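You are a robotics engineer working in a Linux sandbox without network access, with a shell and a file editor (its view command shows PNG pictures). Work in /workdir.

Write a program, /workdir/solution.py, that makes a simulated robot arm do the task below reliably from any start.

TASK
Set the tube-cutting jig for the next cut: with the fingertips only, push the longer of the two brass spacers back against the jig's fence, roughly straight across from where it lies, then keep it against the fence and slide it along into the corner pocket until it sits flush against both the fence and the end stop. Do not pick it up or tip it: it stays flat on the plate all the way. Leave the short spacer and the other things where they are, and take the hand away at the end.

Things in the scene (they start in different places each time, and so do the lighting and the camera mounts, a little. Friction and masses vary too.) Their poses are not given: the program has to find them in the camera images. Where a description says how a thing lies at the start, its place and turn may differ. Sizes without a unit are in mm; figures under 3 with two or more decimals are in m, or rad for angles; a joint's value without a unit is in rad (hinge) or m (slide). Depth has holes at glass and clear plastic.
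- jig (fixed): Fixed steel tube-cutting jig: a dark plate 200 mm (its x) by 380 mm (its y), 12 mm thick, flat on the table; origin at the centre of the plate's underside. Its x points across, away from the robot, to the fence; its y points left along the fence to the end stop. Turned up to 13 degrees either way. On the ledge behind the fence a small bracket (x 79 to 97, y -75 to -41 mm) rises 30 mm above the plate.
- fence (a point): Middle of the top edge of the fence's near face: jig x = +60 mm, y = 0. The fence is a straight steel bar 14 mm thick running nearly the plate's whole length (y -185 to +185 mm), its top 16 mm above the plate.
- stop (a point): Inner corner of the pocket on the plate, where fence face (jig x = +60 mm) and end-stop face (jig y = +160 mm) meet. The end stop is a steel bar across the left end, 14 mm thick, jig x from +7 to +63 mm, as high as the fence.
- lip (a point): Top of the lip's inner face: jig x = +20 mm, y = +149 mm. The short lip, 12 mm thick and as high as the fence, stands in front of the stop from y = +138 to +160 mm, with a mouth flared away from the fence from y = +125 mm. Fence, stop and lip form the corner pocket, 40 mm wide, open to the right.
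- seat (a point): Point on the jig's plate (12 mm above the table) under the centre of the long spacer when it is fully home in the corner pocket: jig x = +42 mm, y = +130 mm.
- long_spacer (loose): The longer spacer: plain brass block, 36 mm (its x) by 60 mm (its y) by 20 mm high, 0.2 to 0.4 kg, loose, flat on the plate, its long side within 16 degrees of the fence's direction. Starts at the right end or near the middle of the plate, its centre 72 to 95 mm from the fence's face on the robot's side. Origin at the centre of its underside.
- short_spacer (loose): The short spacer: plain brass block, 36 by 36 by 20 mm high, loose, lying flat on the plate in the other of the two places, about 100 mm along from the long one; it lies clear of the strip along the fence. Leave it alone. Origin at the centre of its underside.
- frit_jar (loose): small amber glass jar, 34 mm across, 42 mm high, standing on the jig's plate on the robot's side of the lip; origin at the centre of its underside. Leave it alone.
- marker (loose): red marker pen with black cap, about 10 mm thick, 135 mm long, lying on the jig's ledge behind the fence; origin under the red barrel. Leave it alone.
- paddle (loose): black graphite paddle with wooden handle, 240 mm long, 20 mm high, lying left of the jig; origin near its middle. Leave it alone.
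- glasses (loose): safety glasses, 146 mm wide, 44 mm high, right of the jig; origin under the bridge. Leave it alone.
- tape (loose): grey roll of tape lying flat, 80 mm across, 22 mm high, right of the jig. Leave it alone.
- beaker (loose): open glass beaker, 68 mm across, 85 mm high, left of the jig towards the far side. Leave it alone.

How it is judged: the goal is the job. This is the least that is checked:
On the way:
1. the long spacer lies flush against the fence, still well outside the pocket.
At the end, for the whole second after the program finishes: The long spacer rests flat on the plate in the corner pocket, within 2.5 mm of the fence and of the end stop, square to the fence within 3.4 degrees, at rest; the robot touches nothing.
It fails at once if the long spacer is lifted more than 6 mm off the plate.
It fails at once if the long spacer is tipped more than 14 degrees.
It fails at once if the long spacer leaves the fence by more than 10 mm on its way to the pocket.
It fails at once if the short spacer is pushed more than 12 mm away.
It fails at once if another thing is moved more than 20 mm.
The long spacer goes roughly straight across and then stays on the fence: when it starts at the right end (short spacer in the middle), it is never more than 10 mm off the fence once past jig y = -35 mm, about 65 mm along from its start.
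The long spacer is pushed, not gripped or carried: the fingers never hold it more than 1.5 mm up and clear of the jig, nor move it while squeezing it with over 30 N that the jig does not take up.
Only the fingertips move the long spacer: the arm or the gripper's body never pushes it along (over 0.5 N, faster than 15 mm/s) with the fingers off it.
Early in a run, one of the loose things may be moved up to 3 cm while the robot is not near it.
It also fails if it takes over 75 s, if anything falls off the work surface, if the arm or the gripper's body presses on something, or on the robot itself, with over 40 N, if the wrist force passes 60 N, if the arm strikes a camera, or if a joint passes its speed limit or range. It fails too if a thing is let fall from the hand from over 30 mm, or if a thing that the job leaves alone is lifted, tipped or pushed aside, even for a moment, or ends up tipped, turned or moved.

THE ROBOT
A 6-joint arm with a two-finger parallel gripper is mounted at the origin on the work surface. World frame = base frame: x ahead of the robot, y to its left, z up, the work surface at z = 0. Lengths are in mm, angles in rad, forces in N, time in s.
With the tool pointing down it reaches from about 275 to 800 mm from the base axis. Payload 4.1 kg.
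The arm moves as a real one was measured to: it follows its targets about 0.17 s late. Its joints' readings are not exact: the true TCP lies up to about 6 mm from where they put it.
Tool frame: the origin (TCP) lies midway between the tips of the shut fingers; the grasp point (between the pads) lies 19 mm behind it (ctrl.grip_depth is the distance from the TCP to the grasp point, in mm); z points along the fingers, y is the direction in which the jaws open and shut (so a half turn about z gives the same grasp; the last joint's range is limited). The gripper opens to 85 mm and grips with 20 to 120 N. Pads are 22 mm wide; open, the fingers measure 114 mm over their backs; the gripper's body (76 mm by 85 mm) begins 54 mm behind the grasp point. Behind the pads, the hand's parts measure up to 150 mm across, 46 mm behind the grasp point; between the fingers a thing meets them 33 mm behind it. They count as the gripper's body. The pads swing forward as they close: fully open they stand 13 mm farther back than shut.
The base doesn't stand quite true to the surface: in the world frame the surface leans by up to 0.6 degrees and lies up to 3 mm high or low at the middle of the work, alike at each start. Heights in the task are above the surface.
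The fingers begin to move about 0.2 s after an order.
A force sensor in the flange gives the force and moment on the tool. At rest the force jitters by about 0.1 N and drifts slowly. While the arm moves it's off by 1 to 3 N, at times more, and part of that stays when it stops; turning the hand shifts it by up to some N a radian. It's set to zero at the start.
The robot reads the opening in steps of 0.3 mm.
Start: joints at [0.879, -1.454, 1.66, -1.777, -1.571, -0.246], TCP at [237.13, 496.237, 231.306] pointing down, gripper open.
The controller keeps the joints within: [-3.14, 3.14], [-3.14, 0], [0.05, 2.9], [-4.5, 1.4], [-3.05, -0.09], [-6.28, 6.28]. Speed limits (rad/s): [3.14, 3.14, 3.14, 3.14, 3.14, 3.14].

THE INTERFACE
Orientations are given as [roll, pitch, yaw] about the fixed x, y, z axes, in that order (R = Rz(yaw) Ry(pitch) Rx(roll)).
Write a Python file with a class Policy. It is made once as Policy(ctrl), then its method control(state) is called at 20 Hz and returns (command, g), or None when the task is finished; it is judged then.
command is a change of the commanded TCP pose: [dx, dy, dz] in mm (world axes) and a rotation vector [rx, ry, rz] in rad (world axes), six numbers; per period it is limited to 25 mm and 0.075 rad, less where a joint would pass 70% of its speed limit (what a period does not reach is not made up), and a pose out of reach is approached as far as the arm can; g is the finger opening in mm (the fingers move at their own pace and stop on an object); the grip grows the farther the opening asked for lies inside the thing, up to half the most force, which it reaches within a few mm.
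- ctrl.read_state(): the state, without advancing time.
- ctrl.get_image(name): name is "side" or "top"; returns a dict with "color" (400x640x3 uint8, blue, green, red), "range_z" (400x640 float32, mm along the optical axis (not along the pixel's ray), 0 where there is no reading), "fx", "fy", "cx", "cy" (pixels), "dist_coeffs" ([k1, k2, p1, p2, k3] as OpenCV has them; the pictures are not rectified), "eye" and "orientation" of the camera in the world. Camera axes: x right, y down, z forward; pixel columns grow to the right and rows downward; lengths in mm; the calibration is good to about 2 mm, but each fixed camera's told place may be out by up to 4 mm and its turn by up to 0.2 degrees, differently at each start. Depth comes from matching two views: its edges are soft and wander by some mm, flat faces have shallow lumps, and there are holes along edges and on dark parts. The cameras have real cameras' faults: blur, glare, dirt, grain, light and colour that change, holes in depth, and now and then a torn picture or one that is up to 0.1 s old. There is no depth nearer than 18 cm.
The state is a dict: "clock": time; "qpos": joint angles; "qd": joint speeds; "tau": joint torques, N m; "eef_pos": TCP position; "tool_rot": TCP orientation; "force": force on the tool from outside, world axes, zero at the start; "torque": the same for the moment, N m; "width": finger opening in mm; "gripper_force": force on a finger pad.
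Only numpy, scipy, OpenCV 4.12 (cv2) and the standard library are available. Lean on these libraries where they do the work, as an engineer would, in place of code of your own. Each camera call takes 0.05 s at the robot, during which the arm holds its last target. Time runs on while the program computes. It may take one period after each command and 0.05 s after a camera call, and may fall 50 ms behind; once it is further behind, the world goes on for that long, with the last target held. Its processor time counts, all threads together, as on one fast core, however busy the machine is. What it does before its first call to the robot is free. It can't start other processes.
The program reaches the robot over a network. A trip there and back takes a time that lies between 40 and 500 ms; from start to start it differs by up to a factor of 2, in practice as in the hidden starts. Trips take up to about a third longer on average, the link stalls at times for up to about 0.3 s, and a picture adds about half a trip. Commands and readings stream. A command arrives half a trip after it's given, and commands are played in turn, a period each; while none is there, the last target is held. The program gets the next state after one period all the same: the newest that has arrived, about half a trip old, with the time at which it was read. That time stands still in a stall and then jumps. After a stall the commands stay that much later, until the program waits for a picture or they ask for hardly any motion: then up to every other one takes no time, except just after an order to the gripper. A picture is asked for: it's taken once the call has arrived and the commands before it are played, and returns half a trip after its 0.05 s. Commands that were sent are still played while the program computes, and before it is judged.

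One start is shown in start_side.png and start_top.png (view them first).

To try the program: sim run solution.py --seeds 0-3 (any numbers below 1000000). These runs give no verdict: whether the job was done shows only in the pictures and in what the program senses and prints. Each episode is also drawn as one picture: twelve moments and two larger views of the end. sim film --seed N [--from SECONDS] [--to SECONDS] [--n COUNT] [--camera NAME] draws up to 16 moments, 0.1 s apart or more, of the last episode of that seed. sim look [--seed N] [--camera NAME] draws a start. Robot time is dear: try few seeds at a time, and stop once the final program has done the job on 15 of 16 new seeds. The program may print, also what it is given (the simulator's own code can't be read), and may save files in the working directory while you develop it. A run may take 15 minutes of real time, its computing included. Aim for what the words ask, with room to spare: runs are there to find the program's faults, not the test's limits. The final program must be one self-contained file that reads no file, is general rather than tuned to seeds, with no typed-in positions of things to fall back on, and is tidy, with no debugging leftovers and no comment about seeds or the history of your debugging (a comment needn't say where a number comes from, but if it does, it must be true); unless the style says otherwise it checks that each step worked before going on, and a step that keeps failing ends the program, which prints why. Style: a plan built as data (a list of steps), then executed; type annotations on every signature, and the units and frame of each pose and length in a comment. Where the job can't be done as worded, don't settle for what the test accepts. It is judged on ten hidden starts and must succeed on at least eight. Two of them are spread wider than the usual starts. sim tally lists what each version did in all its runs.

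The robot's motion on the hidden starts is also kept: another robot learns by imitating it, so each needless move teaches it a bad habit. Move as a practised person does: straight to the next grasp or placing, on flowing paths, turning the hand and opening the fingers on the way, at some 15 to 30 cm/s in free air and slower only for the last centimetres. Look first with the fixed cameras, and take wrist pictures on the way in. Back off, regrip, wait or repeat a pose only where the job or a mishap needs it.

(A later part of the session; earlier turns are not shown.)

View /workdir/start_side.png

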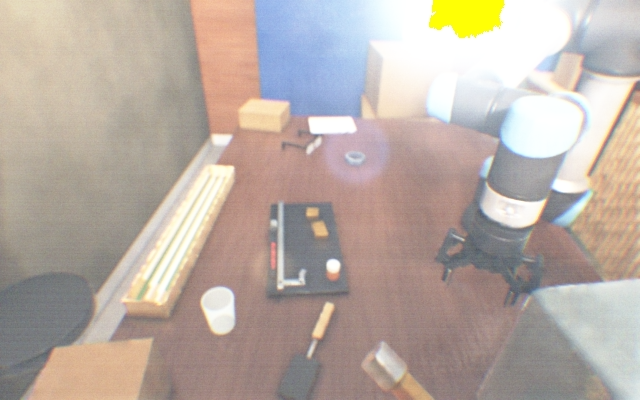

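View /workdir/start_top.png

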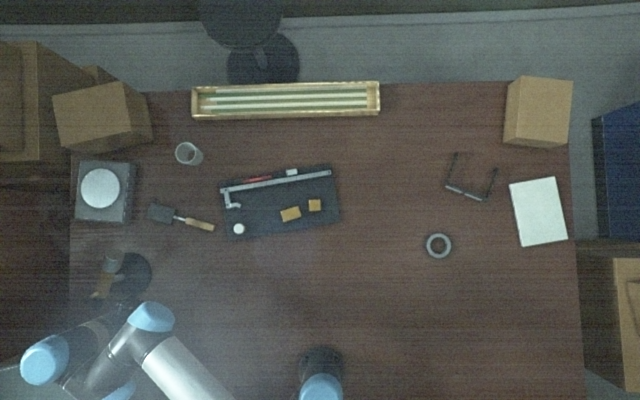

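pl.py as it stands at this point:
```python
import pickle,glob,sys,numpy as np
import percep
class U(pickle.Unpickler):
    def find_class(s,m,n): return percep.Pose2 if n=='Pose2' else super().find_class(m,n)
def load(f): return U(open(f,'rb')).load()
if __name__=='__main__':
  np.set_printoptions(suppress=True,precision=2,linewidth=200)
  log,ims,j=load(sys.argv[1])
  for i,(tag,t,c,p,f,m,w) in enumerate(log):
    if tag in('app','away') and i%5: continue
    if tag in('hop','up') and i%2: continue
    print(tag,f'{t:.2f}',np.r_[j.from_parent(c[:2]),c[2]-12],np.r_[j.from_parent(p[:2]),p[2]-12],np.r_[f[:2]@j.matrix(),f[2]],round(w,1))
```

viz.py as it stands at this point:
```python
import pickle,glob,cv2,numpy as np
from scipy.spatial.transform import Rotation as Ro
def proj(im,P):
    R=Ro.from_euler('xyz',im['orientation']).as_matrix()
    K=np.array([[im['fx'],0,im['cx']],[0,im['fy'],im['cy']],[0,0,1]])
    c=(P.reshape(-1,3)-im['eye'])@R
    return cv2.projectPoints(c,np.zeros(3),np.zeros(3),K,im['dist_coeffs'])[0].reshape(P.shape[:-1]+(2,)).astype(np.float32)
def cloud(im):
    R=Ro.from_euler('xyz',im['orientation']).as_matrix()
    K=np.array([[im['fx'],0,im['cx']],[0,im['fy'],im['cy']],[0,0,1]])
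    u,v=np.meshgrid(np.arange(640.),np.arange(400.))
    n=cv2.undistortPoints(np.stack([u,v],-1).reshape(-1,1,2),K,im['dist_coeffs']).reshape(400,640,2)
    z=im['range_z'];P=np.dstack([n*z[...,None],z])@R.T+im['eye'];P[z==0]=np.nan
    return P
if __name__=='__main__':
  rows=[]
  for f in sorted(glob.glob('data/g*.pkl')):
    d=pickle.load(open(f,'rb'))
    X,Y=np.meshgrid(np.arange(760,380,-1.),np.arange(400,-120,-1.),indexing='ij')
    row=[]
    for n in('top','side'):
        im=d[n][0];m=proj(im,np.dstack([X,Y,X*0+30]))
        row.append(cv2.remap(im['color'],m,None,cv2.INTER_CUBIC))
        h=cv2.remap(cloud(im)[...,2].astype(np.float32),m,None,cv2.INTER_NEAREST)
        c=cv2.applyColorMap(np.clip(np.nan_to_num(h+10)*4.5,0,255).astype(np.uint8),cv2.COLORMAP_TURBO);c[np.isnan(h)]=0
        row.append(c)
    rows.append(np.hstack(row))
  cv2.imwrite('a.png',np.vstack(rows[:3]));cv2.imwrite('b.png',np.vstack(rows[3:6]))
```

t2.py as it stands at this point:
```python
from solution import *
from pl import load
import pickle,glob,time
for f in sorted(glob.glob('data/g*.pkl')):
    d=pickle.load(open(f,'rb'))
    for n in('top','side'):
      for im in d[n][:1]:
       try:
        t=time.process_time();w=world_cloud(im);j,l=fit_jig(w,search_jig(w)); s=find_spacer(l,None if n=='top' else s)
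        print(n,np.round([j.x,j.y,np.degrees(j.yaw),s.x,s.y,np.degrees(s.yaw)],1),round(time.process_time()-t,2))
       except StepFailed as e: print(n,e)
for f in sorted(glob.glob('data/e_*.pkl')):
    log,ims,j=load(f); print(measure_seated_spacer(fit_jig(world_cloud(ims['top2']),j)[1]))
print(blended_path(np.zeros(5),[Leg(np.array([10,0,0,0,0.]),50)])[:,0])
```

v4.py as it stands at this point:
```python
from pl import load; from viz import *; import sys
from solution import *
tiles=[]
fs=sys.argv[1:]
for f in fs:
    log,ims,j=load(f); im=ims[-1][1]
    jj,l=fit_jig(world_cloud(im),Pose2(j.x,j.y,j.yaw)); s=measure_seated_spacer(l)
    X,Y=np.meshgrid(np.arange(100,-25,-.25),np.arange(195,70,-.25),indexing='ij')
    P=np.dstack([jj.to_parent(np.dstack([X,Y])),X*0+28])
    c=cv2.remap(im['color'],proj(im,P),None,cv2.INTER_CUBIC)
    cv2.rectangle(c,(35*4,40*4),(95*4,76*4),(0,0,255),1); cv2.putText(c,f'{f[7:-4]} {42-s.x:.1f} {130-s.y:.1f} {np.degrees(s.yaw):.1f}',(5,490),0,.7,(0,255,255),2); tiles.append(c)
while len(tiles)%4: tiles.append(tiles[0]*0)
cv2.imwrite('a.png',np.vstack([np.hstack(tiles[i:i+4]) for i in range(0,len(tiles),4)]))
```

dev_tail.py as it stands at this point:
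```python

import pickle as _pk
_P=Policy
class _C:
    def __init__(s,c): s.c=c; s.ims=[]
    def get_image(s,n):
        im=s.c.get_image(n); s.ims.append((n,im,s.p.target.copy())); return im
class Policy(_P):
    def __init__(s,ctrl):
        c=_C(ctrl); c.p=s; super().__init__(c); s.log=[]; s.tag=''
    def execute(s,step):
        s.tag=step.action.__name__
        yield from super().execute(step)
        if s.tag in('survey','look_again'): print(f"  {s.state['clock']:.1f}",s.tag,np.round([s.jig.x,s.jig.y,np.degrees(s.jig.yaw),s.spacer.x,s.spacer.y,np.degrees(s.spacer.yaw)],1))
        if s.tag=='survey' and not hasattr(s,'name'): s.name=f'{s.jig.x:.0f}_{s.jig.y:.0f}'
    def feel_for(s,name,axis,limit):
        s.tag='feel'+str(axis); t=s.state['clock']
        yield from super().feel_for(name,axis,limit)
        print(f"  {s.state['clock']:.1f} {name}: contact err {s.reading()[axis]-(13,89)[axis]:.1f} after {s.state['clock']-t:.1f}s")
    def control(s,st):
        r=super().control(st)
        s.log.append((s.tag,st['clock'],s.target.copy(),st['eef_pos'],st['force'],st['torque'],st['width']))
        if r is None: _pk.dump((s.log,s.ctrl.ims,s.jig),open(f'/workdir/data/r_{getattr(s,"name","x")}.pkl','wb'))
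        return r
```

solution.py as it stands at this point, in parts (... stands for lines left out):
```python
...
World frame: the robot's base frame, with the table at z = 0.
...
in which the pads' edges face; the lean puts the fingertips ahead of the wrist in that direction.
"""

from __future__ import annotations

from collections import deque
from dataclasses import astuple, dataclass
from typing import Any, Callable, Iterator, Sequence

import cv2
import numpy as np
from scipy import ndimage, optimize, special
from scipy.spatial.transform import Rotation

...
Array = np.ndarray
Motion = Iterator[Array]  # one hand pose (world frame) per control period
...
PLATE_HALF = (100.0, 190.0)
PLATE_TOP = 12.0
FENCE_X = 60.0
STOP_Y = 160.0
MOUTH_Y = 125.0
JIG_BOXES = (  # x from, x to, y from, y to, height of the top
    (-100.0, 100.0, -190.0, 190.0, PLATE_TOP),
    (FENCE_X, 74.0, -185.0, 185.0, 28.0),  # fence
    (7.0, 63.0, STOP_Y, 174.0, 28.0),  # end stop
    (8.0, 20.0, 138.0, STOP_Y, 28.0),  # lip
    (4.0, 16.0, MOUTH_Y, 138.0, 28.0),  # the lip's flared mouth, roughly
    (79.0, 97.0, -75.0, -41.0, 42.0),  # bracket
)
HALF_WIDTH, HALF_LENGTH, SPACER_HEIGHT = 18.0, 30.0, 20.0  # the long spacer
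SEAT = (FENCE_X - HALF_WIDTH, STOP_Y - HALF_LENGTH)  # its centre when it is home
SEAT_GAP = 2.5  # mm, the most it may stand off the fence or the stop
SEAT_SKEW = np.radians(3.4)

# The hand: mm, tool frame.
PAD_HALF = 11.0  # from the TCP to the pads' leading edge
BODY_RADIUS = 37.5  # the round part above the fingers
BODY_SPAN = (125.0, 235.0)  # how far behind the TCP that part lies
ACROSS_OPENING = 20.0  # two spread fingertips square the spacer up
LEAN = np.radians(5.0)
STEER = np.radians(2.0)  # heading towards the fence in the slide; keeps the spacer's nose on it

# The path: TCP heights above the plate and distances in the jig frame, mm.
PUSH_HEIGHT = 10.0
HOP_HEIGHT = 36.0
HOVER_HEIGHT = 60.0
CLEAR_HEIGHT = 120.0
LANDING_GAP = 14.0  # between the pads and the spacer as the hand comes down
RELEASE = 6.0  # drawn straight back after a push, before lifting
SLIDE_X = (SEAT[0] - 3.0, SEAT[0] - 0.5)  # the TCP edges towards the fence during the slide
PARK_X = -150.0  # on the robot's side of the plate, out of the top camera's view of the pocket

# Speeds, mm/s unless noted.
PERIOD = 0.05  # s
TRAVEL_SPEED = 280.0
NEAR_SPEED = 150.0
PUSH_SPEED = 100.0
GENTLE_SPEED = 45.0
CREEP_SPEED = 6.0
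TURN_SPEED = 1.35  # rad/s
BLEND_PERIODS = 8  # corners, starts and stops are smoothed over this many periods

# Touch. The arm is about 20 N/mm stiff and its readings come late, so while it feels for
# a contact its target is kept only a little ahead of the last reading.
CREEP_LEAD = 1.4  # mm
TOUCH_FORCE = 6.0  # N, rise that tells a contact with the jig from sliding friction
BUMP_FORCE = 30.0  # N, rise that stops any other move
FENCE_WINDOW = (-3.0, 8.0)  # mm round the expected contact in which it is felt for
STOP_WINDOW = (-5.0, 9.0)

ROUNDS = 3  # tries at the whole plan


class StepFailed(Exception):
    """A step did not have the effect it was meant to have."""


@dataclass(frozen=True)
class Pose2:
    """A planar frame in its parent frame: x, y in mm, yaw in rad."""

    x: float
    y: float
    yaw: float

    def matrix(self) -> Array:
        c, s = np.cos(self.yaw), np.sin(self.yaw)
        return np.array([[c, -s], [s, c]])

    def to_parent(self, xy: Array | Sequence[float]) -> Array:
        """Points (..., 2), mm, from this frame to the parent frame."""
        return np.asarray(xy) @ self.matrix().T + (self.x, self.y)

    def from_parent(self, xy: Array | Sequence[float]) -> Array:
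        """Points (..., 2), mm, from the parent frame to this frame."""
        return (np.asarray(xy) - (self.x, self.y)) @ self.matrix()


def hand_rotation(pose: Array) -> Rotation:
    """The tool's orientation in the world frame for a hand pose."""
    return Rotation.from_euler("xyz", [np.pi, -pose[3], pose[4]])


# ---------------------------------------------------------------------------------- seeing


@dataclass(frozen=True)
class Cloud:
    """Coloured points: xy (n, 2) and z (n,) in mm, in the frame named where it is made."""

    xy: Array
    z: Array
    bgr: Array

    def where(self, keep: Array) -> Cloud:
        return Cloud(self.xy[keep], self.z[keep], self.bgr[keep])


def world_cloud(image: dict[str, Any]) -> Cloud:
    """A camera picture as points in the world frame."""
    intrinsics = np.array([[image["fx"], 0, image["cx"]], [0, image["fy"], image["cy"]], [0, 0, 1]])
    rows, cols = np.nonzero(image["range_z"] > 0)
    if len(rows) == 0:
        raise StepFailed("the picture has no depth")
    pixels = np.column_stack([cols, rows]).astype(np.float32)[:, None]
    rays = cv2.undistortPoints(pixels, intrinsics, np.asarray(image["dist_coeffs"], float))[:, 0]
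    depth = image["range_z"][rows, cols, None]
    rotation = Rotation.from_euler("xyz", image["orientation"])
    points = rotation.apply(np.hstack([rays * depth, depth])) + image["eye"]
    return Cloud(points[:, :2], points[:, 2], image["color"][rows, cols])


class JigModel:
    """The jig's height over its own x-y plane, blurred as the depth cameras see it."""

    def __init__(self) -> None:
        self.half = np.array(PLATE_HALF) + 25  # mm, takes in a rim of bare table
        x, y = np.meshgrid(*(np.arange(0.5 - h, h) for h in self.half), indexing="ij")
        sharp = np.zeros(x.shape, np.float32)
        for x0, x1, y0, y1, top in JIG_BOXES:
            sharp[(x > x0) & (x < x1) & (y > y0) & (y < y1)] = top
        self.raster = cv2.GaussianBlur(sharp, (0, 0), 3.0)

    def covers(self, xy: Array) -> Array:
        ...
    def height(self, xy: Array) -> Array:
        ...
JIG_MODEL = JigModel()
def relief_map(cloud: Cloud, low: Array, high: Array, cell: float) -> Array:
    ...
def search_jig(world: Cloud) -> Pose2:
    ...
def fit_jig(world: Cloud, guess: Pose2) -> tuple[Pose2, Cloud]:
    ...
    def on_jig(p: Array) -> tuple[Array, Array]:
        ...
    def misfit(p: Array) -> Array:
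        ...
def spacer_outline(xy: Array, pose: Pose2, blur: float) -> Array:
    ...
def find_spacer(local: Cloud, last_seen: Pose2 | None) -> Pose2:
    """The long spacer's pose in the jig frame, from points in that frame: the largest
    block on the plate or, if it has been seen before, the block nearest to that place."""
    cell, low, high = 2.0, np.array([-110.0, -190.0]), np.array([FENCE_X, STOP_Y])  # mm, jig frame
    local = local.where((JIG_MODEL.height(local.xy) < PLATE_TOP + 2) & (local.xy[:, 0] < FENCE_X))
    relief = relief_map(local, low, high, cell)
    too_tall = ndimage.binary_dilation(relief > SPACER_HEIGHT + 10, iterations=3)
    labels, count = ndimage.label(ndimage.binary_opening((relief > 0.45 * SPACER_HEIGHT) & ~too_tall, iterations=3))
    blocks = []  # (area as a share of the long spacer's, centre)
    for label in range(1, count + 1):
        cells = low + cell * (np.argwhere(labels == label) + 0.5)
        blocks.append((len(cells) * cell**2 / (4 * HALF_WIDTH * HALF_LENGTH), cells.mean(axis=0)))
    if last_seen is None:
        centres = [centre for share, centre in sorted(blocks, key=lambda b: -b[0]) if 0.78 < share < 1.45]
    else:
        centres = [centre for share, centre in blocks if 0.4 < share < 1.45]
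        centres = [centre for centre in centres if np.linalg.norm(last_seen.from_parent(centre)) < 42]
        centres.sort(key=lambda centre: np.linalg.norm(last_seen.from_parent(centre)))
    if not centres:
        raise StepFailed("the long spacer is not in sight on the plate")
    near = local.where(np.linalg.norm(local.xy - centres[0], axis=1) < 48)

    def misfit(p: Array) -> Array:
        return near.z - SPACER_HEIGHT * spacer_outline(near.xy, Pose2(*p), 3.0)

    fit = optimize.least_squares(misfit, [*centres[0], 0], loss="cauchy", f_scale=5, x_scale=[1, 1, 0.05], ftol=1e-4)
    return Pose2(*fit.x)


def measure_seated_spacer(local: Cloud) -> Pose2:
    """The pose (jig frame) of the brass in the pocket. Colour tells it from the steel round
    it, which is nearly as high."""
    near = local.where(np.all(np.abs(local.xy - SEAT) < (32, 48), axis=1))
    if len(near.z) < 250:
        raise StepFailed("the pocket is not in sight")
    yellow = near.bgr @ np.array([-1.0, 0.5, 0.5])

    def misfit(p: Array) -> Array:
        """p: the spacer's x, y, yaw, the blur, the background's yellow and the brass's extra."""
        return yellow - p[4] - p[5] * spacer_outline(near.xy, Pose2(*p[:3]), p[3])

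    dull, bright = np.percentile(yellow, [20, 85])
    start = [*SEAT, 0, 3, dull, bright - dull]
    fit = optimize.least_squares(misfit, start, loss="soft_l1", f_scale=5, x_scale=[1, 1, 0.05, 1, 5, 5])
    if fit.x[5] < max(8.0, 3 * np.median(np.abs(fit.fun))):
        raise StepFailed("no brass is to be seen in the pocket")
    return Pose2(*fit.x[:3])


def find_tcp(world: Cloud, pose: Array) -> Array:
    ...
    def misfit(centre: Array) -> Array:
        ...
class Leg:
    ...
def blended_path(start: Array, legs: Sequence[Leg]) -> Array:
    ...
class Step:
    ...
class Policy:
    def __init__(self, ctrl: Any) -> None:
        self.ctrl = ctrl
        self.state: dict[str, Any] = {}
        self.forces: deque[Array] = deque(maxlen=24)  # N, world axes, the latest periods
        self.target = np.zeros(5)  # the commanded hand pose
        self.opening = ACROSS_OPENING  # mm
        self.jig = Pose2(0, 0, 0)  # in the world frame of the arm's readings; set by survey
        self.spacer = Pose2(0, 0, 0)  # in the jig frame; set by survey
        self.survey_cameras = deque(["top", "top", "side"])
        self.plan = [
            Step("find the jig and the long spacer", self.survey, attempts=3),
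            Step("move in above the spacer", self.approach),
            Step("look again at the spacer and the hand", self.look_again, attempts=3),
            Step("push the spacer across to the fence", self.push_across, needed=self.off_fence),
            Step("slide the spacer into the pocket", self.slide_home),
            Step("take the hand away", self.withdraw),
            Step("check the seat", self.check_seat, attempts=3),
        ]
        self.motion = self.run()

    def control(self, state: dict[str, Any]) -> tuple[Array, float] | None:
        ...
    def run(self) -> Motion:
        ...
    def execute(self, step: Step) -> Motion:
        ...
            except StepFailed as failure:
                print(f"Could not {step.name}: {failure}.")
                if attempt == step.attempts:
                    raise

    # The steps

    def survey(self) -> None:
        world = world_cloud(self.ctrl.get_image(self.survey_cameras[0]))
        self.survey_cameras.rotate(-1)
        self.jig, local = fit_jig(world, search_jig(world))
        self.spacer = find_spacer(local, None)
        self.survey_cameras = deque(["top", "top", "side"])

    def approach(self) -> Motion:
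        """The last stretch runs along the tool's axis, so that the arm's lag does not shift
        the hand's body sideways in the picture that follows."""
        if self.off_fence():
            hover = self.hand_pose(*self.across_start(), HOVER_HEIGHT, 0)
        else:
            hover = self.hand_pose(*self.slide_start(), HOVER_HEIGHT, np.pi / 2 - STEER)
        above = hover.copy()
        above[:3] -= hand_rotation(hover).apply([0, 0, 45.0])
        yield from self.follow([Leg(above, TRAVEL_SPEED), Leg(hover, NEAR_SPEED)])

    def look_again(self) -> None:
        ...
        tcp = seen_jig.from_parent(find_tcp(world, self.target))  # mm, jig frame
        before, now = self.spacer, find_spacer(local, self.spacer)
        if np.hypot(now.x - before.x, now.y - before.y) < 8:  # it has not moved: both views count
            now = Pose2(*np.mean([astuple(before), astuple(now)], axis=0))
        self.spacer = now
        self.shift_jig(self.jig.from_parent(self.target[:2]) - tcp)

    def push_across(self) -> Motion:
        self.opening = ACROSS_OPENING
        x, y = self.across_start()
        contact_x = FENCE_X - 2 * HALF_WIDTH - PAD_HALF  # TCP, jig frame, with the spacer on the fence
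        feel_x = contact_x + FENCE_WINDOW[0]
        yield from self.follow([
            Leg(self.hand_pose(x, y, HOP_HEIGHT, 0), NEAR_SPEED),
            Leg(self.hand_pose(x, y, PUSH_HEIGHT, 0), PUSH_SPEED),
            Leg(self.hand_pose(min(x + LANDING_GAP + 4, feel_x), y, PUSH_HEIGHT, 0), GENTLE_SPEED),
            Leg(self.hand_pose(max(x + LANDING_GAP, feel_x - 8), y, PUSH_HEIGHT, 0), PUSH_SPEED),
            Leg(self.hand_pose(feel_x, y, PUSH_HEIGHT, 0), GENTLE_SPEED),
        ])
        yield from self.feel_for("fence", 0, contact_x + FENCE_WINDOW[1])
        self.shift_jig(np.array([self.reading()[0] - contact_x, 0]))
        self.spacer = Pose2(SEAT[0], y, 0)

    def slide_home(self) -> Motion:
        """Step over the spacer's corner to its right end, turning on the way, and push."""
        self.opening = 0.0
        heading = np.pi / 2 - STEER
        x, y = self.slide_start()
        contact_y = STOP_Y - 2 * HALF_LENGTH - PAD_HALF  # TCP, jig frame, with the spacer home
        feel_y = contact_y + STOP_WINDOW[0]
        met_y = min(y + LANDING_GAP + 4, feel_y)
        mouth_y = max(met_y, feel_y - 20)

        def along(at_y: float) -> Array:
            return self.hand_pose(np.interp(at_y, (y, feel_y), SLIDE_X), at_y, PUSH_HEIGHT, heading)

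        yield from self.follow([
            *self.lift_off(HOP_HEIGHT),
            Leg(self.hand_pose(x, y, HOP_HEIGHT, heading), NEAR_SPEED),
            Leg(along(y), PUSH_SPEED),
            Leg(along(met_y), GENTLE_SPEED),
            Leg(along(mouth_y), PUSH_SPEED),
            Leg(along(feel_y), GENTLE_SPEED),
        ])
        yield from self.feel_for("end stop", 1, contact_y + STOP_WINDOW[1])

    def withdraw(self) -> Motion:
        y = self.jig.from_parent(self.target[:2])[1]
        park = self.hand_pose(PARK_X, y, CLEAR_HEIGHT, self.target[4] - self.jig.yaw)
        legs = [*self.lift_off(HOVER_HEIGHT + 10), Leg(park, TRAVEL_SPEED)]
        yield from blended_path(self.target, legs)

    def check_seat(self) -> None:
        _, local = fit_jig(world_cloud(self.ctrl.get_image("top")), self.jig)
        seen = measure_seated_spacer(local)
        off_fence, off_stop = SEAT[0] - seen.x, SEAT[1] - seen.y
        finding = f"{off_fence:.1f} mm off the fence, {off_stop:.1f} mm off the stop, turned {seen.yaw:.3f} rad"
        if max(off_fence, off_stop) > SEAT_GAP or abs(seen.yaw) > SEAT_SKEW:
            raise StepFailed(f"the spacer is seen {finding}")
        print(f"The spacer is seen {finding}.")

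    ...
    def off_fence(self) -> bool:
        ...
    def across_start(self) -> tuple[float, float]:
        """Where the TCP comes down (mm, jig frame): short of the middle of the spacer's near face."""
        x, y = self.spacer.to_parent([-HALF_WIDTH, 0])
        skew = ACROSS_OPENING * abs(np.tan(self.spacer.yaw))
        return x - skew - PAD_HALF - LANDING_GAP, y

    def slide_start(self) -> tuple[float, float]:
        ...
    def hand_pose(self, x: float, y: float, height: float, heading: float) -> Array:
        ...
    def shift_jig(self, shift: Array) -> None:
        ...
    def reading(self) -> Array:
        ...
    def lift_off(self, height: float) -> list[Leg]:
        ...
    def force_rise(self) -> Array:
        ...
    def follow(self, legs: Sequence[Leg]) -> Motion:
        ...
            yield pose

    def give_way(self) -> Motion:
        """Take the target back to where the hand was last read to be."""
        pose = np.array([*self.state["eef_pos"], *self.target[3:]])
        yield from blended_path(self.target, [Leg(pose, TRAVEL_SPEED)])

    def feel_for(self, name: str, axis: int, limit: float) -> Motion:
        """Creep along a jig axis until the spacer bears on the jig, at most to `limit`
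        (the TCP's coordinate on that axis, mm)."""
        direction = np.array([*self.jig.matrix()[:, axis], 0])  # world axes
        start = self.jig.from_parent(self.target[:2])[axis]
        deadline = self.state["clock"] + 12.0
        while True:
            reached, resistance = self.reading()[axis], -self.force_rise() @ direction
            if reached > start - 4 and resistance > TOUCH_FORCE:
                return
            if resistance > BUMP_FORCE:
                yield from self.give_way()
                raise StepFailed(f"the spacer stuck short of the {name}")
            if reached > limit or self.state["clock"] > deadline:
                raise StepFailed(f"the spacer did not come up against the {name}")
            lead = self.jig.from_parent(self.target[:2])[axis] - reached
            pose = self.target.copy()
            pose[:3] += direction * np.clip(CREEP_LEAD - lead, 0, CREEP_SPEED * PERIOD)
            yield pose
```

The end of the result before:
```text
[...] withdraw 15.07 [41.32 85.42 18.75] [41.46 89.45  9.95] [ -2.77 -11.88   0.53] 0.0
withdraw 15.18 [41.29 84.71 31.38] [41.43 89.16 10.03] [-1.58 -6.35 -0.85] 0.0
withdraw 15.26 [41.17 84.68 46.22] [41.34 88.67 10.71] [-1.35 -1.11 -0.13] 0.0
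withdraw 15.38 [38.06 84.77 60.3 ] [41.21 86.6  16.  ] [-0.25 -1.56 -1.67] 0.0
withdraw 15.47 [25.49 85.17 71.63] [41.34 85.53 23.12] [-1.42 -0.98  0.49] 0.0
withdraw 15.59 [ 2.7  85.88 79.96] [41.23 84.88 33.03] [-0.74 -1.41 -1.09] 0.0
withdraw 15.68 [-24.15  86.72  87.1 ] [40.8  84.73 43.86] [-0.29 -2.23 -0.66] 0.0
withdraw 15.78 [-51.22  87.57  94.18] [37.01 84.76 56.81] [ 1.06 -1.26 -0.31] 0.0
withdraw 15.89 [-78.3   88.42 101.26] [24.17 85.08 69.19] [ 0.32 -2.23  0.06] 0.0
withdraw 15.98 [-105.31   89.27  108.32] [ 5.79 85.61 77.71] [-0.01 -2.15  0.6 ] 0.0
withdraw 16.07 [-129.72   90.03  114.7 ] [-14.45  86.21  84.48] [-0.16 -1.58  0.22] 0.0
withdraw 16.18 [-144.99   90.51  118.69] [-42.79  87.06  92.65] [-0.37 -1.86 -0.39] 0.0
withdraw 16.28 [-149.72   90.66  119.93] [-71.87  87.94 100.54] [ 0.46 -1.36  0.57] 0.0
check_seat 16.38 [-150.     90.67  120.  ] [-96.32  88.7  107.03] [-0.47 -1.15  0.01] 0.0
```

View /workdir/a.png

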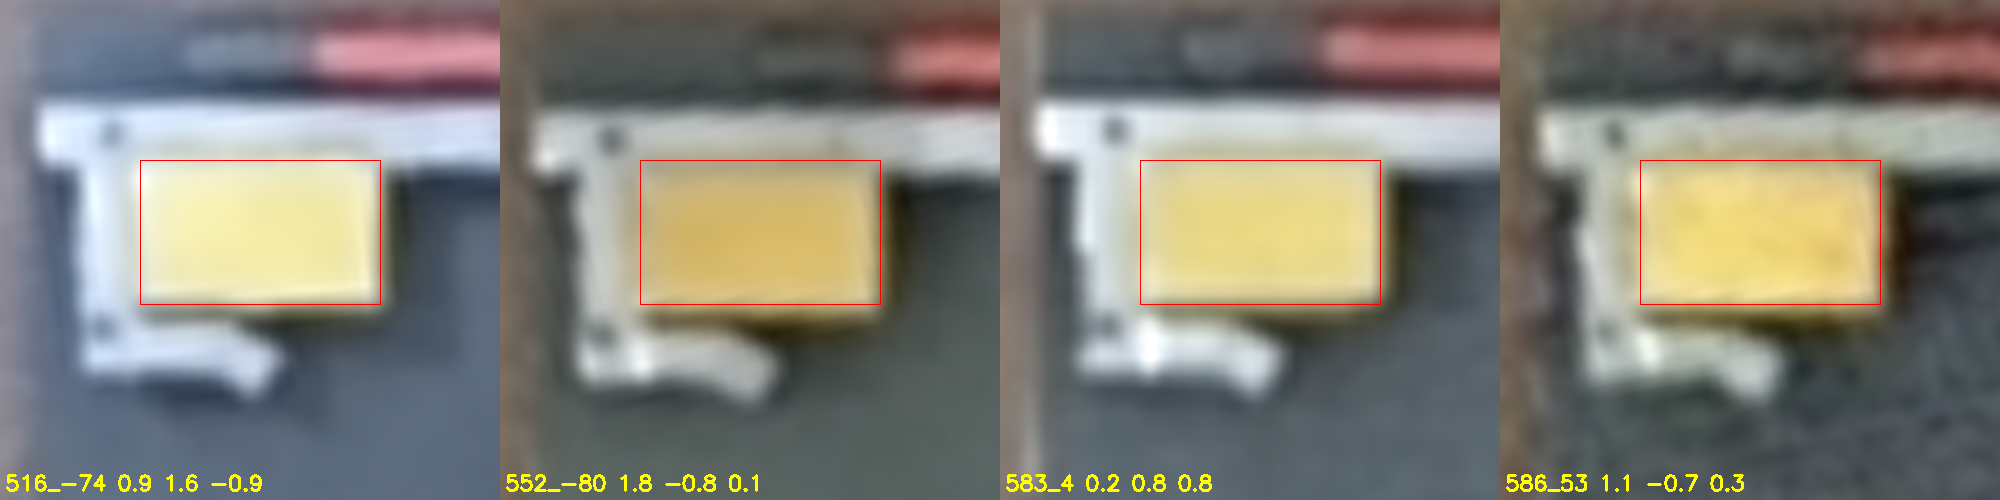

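```bash
cd /workdir; cat > fine.py <<'E'
from pl import load; from viz import proj; import sys
from solution import *
def box(xy,x0,x1,y0,y1,b):
    n=special.ndtr
    return (n((xy[:,0]-x0)/b)-n((xy[:,0]-x1)/b))*(n((xy[:,1]-y0)/b)-n((xy[:,1]-y1)/b))
def fine(im,j):
    jj,l=fit_jig(world_cloud(im),Pose2(j.x,j.y,j.yaw))
    X,Y=np.meshgrid(np.arange(17,80,1.),np.arange(50,184,1.),indexing='ij'); xy=np.column_stack([X.ravel(),Y.ravel()])
    xy=xy[~((xy[:,0]<27)&(xy[:,1]>118))]
    P=np.column_stack([jj.to_parent(xy),np.full(len(xy),27.)]); uv=proj(im,P)
    g=ndimage.map_coordinates(cv2.cvtColor(im['color'],cv2.COLOR_BGR2GRAY).astype(float),uv.T[::-1],order=3)
    e=jj.from_parent(im['eye'][:2]); par=(np.array(SEAT)-e)*4/1170
    def r(p):
        q=xy-p[:2]; b=p[5]; w=p[6]
        s=Pose2(p[2]+par[0],p[3]+par[1],p[4]).from_parent(q)
        A=np.column_stack([np.ones(len(q)),box(q,60-w,74+w,-100,185,b),box(q,0,60-w,160-w,174+w,b),box(s,-18-w,18,-30-w,30,b)])
        return A@np.linalg.lstsq(A,g,rcond=None)[0]-g
    f=optimize.least_squares(r,[0,0,42,130,0,2,0],x_scale=[1,1,1,1,.03,1,1],loss='soft_l1',f_scale=8).x
    s=measure_seated_spacer(l)
    return f'fine: fence {42-f[2]:.1f} stop {130-f[3]:.1f} yaw {np.degrees(f[4]):.1f} (jig off {f[0]:.1f} {f[1]:.1f} blur {f[5]:.1f} w {f[6]:.1f}) | online {42-s.x:.1f} {130-s.y:.1f} {np.degrees(s.yaw):.1f}'
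for f in sys.argv[1:]:
    log,ims,j=load(f); print(f,fine(ims['top2'] if isinstance(ims,dict) else ims[-1][1],j))
E
python3 fine.py data/e_* data/r_*; sim look --seed 3 --camera top; sim look --seed 1 --camera top
```

```text
data/e_533_-8.pkl fine: fence 0.7 stop 0.3 yaw -0.3 (jig off 0.2 -0.1 blur 1.7 w -0.3) | online -0.6 -1.5 1.5
data/e_645_72.pkl fine: fence 0.8 stop 0.9 yaw 1.1 (jig off -0.9 -0.2 blur 1.6 w 0.0) | online 0.3 -0.0 0.4
data/r_516_-74.pkl fine: fence 0.6 stop 0.8 yaw 0.4 (jig off -0.3 1.3 blur 1.7 w 0.4) | online 0.9 1.6 -0.9
data/r_552_-80.pkl fine: fence 1.4 stop 1.1 yaw 0.5 (jig off -2.0 1.5 blur 1.7 w 0.2) | online 1.8 -0.8 0.1
data/r_583_4.pkl fine: fence 1.2 stop 1.4 yaw 0.5 (jig off 0.1 1.4 blur 1.8 w 0.5) | online 0.2 0.8 0.8
data/r_586_53.pkl fine: fence 1.2 stop 1.1 yaw -0.4 (jig off -0.8 1.1 blur 1.9 w 0.3) | online 1.1 -0.7 0.3
picture: /workdir/pics/look_1.png
picture: /workdir/pics/look_2.png
```

```bash
cd /workdir; python3 -c "
import cv2,numpy as np,pickle
o=[]
for l,g in (('look_1','g0_865'),('look_2','g2_867')):
    a=cv2.imread(f'pics/{l}.png');b=pickle.load(open(f'data/{g}.pkl','rb'))['top'][0]['color'];print(a.shape)
    a=cv2.resize(a,(640,400))
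    o.append(np.hstack([cv2.resize(k[130:270,210:410],None,fx=3,fy=3) for k in(a,b)]))
cv2.imwrite('a.png',np.vstack(o))"
```

View /workdir/a.png

```text
(400, 640, 3)
(400, 640, 3)
```

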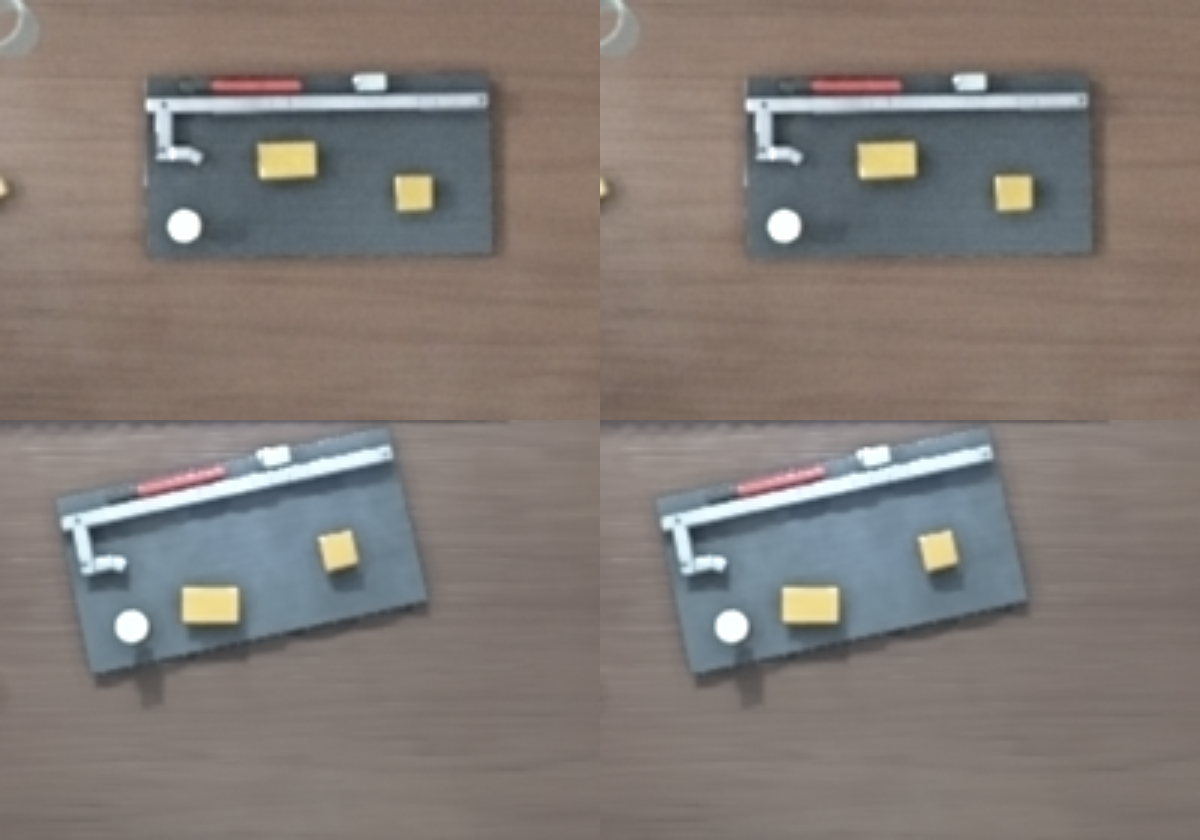

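```bash
cd /workdir; python3 - <<'E'
s=open('solution.py').read()
def rep(a,b):
    global s
    assert s.count(a)==1,a
    s=s.replace(a,b)
def between(a,b,new):
    global s
    i=s.index(a); j=s.index(b,i); s=s[:i]+new+s[j:]
rep("from typing import","from itertools import cycle\nfrom typing import")
rep("""SEAT_SKEW = np.radians(3.4)
""","""SEAT_SKEW = np.radians(3.4)
CAMERA_SLACK = 1.0  # mm, allowed for the top camera's error in measuring those gaps
""")
rep("""BODY_RADIUS =""","""FINGER_THICKNESS = 14.5
BODY_RADIUS =""")
rep("RELEASE = 6.0","RELEASE = 9.0")
rep("CREEP_SPEED = 6.0","CREEP_SPEED = 8.0")
between("# Touch. The arm","ROUNDS =",'''TOUCH_FORCE = 6.0  # N, rise that tells a contact with the jig from sliding friction
BUMP_FORCE = 30.0  # N, rise that stops any other move
FEEL_TIMEOUT = 10.0  # s

''')
rep('''@dataclass(frozen=True)
class Step:''','''@dataclass(frozen=True)
class Contact:
    """How a push ends. Lengths are the TCP's, in mm along one axis of the jig frame."""

    name: str
    axis: int
    expected: float  # with the spacer bearing on the jig
    early: float  # feeling for it begins this far before `expected`
    late: float  # and is given up this far past it
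    lead: float  # how far the target may run ahead of the late readings; this bounds the force


# The arm is stiffer across (about 20 N/mm) than along the fence, hence the smaller lead there.
AT_FENCE = Contact("fence", 0, FENCE_X - 2 * HALF_WIDTH - PAD_HALF, early=2.5, late=9.0, lead=1.7)
AT_STOP = Contact("end stop", 1, STOP_Y - 2 * HALF_LENGTH - PAD_HALF, early=4.5, late=10.0, lead=2.6)


def stroke(pose_at: Callable[[float], Array], start: float, contact: Contact, last: float) -> list[Leg]:
    """Legs of a push from `start` to just short of a contact (mm along its jig axis):
    gentle on meeting the spacer and over the `last` mm, brisk in between."""
    end = contact.expected - contact.early
    met = min(start + LANDING_GAP + 4, end)
    return [
        Leg(pose_at(start), PUSH_SPEED),
        Leg(pose_at(met), GENTLE_SPEED),
        Leg(pose_at(max(met, end - last)), PUSH_SPEED),
        Leg(pose_at(end), GENTLE_SPEED),
    ]


@dataclass(frozen=True)
class Step:''')
between("    blocks = []  #","def measure_seated",'''    blocks = [low + cell * (np.argwhere(labels == label) + 0.5) for label in range(1, count + 1)]

    def size(block: Array) -> float:
        """A block's area as a share of the long spacer's."""
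        return len(block) * cell**2 / (4 * HALF_WIDTH * HALF_LENGTH)

    def distance(block: Array) -> float:
        """From where the spacer was last seen, mm."""
        return float(np.linalg.norm(last_seen.from_parent(block.mean(axis=0))))

    if last_seen is None:
        block = max((b for b in blocks if 0.78 < size(b) < 1.45), key=size, default=None)
    else:
        block = min((b for b in blocks if 0.4 < size(b) < 1.45 and distance(b) < 42), key=distance, default=None)
    if block is None:
        raise StepFailed("the long spacer is not in sight on the plate")
    centre, spread = block.mean(axis=0), np.cov(block.T)
    yaw = 0.5 * np.arctan2(-2 * spread[0, 1], spread[1, 1] - spread[0, 0])  # of its long axis, from jig y
    near = local.where(np.linalg.norm(local.xy - centre, axis=1) < 48)

    def misfit(p: Array) -> Array:
        return near.z - SPACER_HEIGHT * spacer_outline(near.xy, Pose2(*p), 3.0)

    fit = optimize.least_squares(misfit, [*centre, yaw], loss="cauchy", f_scale=5, x_scale=[1, 1, 0.05], ftol=1e-4)
    return Pose2(*fit.x)


''')
rep('''self.survey_cameras = deque(["top", "top", "side"])
        self.plan''','''self.survey_cameras = cycle(["top", "top", "side"])  # the side one if the top one keeps failing
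        self.plan''')
between("    def survey(self)","    def approach",'''    def survey(self) -> None:
        world = world_cloud(self.ctrl.get_image(next(self.survey_cameras)))
        self.jig, local = fit_jig(world, search_jig(world))
        self.spacer = find_spacer(local, None)

''')
between("    def push_across","    def withdraw",'''    def push_across(self) -> Motion:
        x, y = self.across_start()

        def across(at_x: float) -> Array:
            return self.hand_pose(at_x, y, PUSH_HEIGHT, 0)

        over = Leg(self.hand_pose(x, y, HOP_HEIGHT, 0), NEAR_SPEED)
        yield from self.follow([over, *stroke(across, x, AT_FENCE, last=8)])
        yield from self.feel_for(AT_FENCE)
        self.shift_jig(np.array([self.reading()[0] - AT_FENCE.expected, 0]))
        self.spacer = Pose2(SEAT[0], y, 0)

    def slide_home(self) -> Motion:
        """Step over the spacer's corner to its right end, turning and shutting the hand on
        the way, and push."""
        x, y = self.slide_start()

        def along(at_y: float) -> Array:
            return self.hand_pose(np.interp(at_y, (y, AT_STOP.expected), SLIDE_X), at_y, PUSH_HEIGHT, SLIDE_HEADING)

        over = Leg(self.hand_pose(x, y, HOP_HEIGHT, SLIDE_HEADING), NEAR_SPEED)
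        for pose in self.follow([*self.lift_off(HOP_HEIGHT), over, *stroke(along, y, AT_STOP, last=20)]):
            if pose[2] > PLATE_TOP + SPACER_HEIGHT:
                self.opening = 0.0
            yield pose
        yield from self.feel_for(AT_STOP)

''')
rep("STEER = np.radians(2.0)  # heading towards the fence in the slide; keeps the spacer's nose on it","SLIDE_HEADING = np.radians(88.0)  # jig frame; a little towards the fence, to keep the spacer's nose on it")
rep('''        if self.off_fence():
            hover = self''','''        self.opening = ACROSS_OPENING if self.off_fence() else 0.0
        if self.off_fence():
            hover = self''')
rep("HOVER_HEIGHT, np.pi / 2 - STEER)","HOVER_HEIGHT, SLIDE_HEADING)")
rep("> SEAT_GAP or","> SEAT_GAP + CAMERA_SLACK or")
rep("skew = ACROSS_OPENING * abs(np.tan(self.spacer.yaw))","skew = min((ACROSS_OPENING / 2 + FINGER_THICKNESS) * abs(np.tan(self.spacer.yaw)), HALF_LENGTH)")
s=s[:s.index("    def feel_for")]+'''    def feel_for(self, contact: Contact) -> Motion:
        """Creep on until the wrist feels the spacer bear on the jig."""
        direction = np.array([*self.jig.matrix()[:, contact.axis], 0])  # world axes
        deadline = self.state["clock"] + FEEL_TIMEOUT
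        while True:
            reached = self.reading()[contact.axis]
            resistance = -self.force_rise() @ direction
            if resistance > TOUCH_FORCE and reached > contact.expected - contact.early - 4:
                return
            if resistance > BUMP_FORCE:
                yield from self.give_way()
                raise StepFailed(f"the spacer stuck short of the {contact.name}")
            if reached > contact.expected + contact.late or self.state["clock"] > deadline:
                raise StepFailed(f"the spacer did not come up against the {contact.name}")
            lead = self.jig.from_parent(self.target[:2])[contact.axis] - reached
            pose = self.target.copy()
            pose[:3] += direction * np.clip(contact.lead - lead, 0, CREEP_SPEED * PERIOD)
            yield pose
'''
open('solution.py','w').write(s)
d=open('dev_tail.py').read()
d=d.replace("def feel_for(s,name,axis,limit):","def feel_for(s,c):\n        name,axis=c.name,c.axis").replace("feel_for(name,axis,limit)","feel_for(c)")
open('dev_tail.py','w').write(d)
E
OMP_NUM_THREADS=1 python3 t2.py | head -14
cat > inj_tail.py <<'E'

_Q=Policy
class Policy(_Q):
    n=0; m=0; k=0
    def survey(s):
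        super().survey(); s.n+=1
        if s.n==1:
            print('true',s.spacer); s.spacer=Pose2(s.spacer.x+26,s.spacer.y-14,s.spacer.yaw)
    def push_across(s):
        yield from super().push_across(); s.m+=1
        if s.m==1: raise StepFailed('injected')
    def check_seat(s):
        s.k+=1
        if s.k<=3: raise StepFailed('injected')
        super().check_seat()
E
cat solution.py dev_tail.py inj_tail.py > inj.py; sim run inj.py --seeds 6-7; sim film --seed 5 --from 9.5 --to 13.5 --n 6 --camera side
```

```text
top [583.    4.    2.3   7.   34.2   1.1] 0.23
side [ 5.84e+02 -2.00e-01  2.50e+00  5.40e+00  3.95e+01  9.00e-01] 0.19
top [533.5  -7.6 -11.9 -18.6  -4.8  11. ] 0.17
side [528.2  -8.  -12.  -20.3  -2.2  13.5] 0.2
top [645.2  72.4  11.4 -56.9  43.   -7.6] 0.16
side [648.   64.2  11.1 -55.4  44.9  -8.5] 0.16
top [586.4  52.6 -10.3 -34.9  33.9 -11.4] 0.16
side [587.8  51.5 -10.1 -37.3  36.1 -14.1] 0.16
top [ 515.9  -73.6   -5.6  -17.8 -107.3   10.6] 0.17
side [ 517.9  -74.    -5.6  -20.  -114.     1.6] 0.17
top [ 5.523e+02 -7.960e+01 -1.070e+01 -3.170e+01 -1.000e-01  9.700e+00] 0.18
side [ 5.563e+02 -8.020e+01 -1.020e+01 -3.040e+01 -4.000e-01  8.300e+00] 0.19
Pose2(x=np.float64(42.573088812383986), y=np.float64(131.50104611349659), yaw=np.float64(0.02621364483624039))
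Pose2(x=np.float64(41.7264816144897), y=np.float64(130.04197662681966), yaw=np.float64(0.006190093303574246))
seed 6: ran (27.51 s, 0.38 s of it while the program computed)
  peaks (forces smoothed over 0.04 s; joint_speed as a share of its limit): {'wrist_N': 30.85, 'joint_speed': 0.42}
  printed:
    true Pose2(x=np.float64(-37.19472308600412), y=np.float64(-94.38635464898783), yaw=np.float64(-0.3945847887514486))
      0.0 survey [ 502.7   42.3   -3.   -11.2 -108.4  -22.6]
      3.2 look_again [505.   42.6  -3.  -36.4 -92.1 -14.5]
      7.7 fence: contact err 1.7 after 1.8s
    Could not push the spacer across to the fence: injected.
      9.2 survey [503.   42.   -3.2  41.5 -86.2   1. ]
      11.6 look_again [ 5.048e+02  4.360e+01 -3.200e+00  4.260e+01 -8.640e+01 -5.000e-01]
      17.3 end stop: contact err 0.9 after 1.8s
    Could not check the seat: injected.
    Could not check the seat: injected.
    Could not check the seat: injected.
      19.0 survey [504.1  45.6  -3.2  41.7 128.2   2.2]
      20.8 look_again [505.7  43.5  -3.2  40.7 127.4   1.8]
      24.0 end stop: contact err 0.9 after 1.6s
    The spacer is seen 1.1 mm off the fence, 0.9 mm off the stop, turned 0.014 rad.
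    Done: the long spacer is home in the pocket.
seed 7: ran (25.66 s, 0.37 s of it while the program computed)
  peaks (forces smoothed over 0.04 s; joint_speed as a share of its limit): {'wrist_N': 25.37, 'joint_speed': 0.49}
  printed:
    true Pose2(x=np.float64(4.075456494723761), y=np.float64(38.897814844675146), yaw=np.float64(0.3590522091986627))
      0.0 survey [572.6 137.1  -6.8  30.1  24.9  20.6]
      2.7 look_again [574.5 137.5  -6.8   3.1  38.8  23.3]
      6.9 fence: contact err 2.0 after 1.9s
    Could not push the spacer across to the fence: injected.
      8.4 survey [572.4 138.1  -6.8  40.4  28.   -2.2]
      10.7 look_again [574.9 137.8  -6.8  41.2  29.5  -3.3]
      15.5 end stop: contact err 1.7 after 2.0s
    Could not check the seat: injected.
    Could not check the seat: injected.
    Could not check the seat: injected.
      17.2 survey [575.  140.8  -6.9  40.2 129.    4. ]
      19.0 look_again [575.5 137.8  -6.9  40.1 128.6   2.6]
      22.2 end stop: contact err 1.7 after 1.7s
    The spacer is seen 0.8 mm off the fence, -0.6 mm off the stop, turned 0.035 rad.
    Done: the long spacer is home in the pocket.
seed 6 drawn, picture: /workdir/pics/film_14_6.png
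seed 7 drawn, picture: /workdir/pics/film_14_7.png
2 run
picture: /workdir/pics/part_0_5.png
```

View /workdir/pics/part_0_5.png

```bash
cd /workdir; ls -t data | head -3; python3 fine.py $(ls -t data/r_* | head -2); python3 v4.py $(ls -t data/r_* | head -2)
```

View /workdir/a.png

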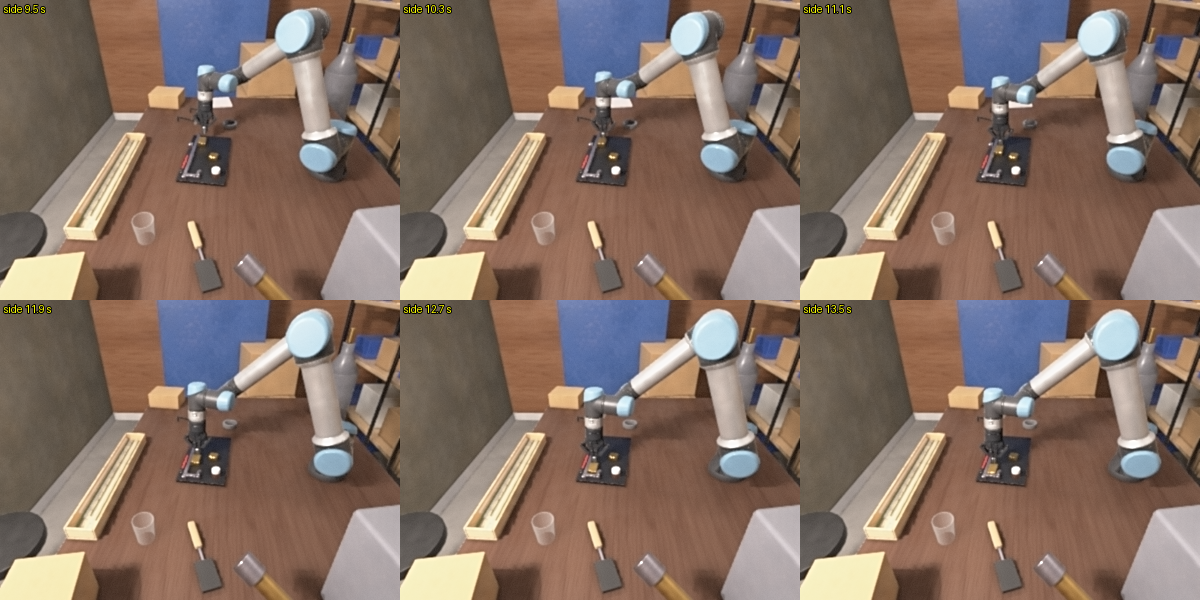

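```text
r_503_42.pkl
r_573_137.pkl
r_516_-74.pkl
data/r_503_42.pkl fine: fence 1.3 stop 1.1 yaw 0.9 (jig off -0.5 0.6 blur 1.7 w 0.3) | online 1.1 0.9 0.8
data/r_573_137.pkl fine: fence 0.8 stop 1.1 yaw -0.3 (jig off -0.8 0.4 blur 1.8 w -0.0) | online 0.8 -0.6 2.0
```

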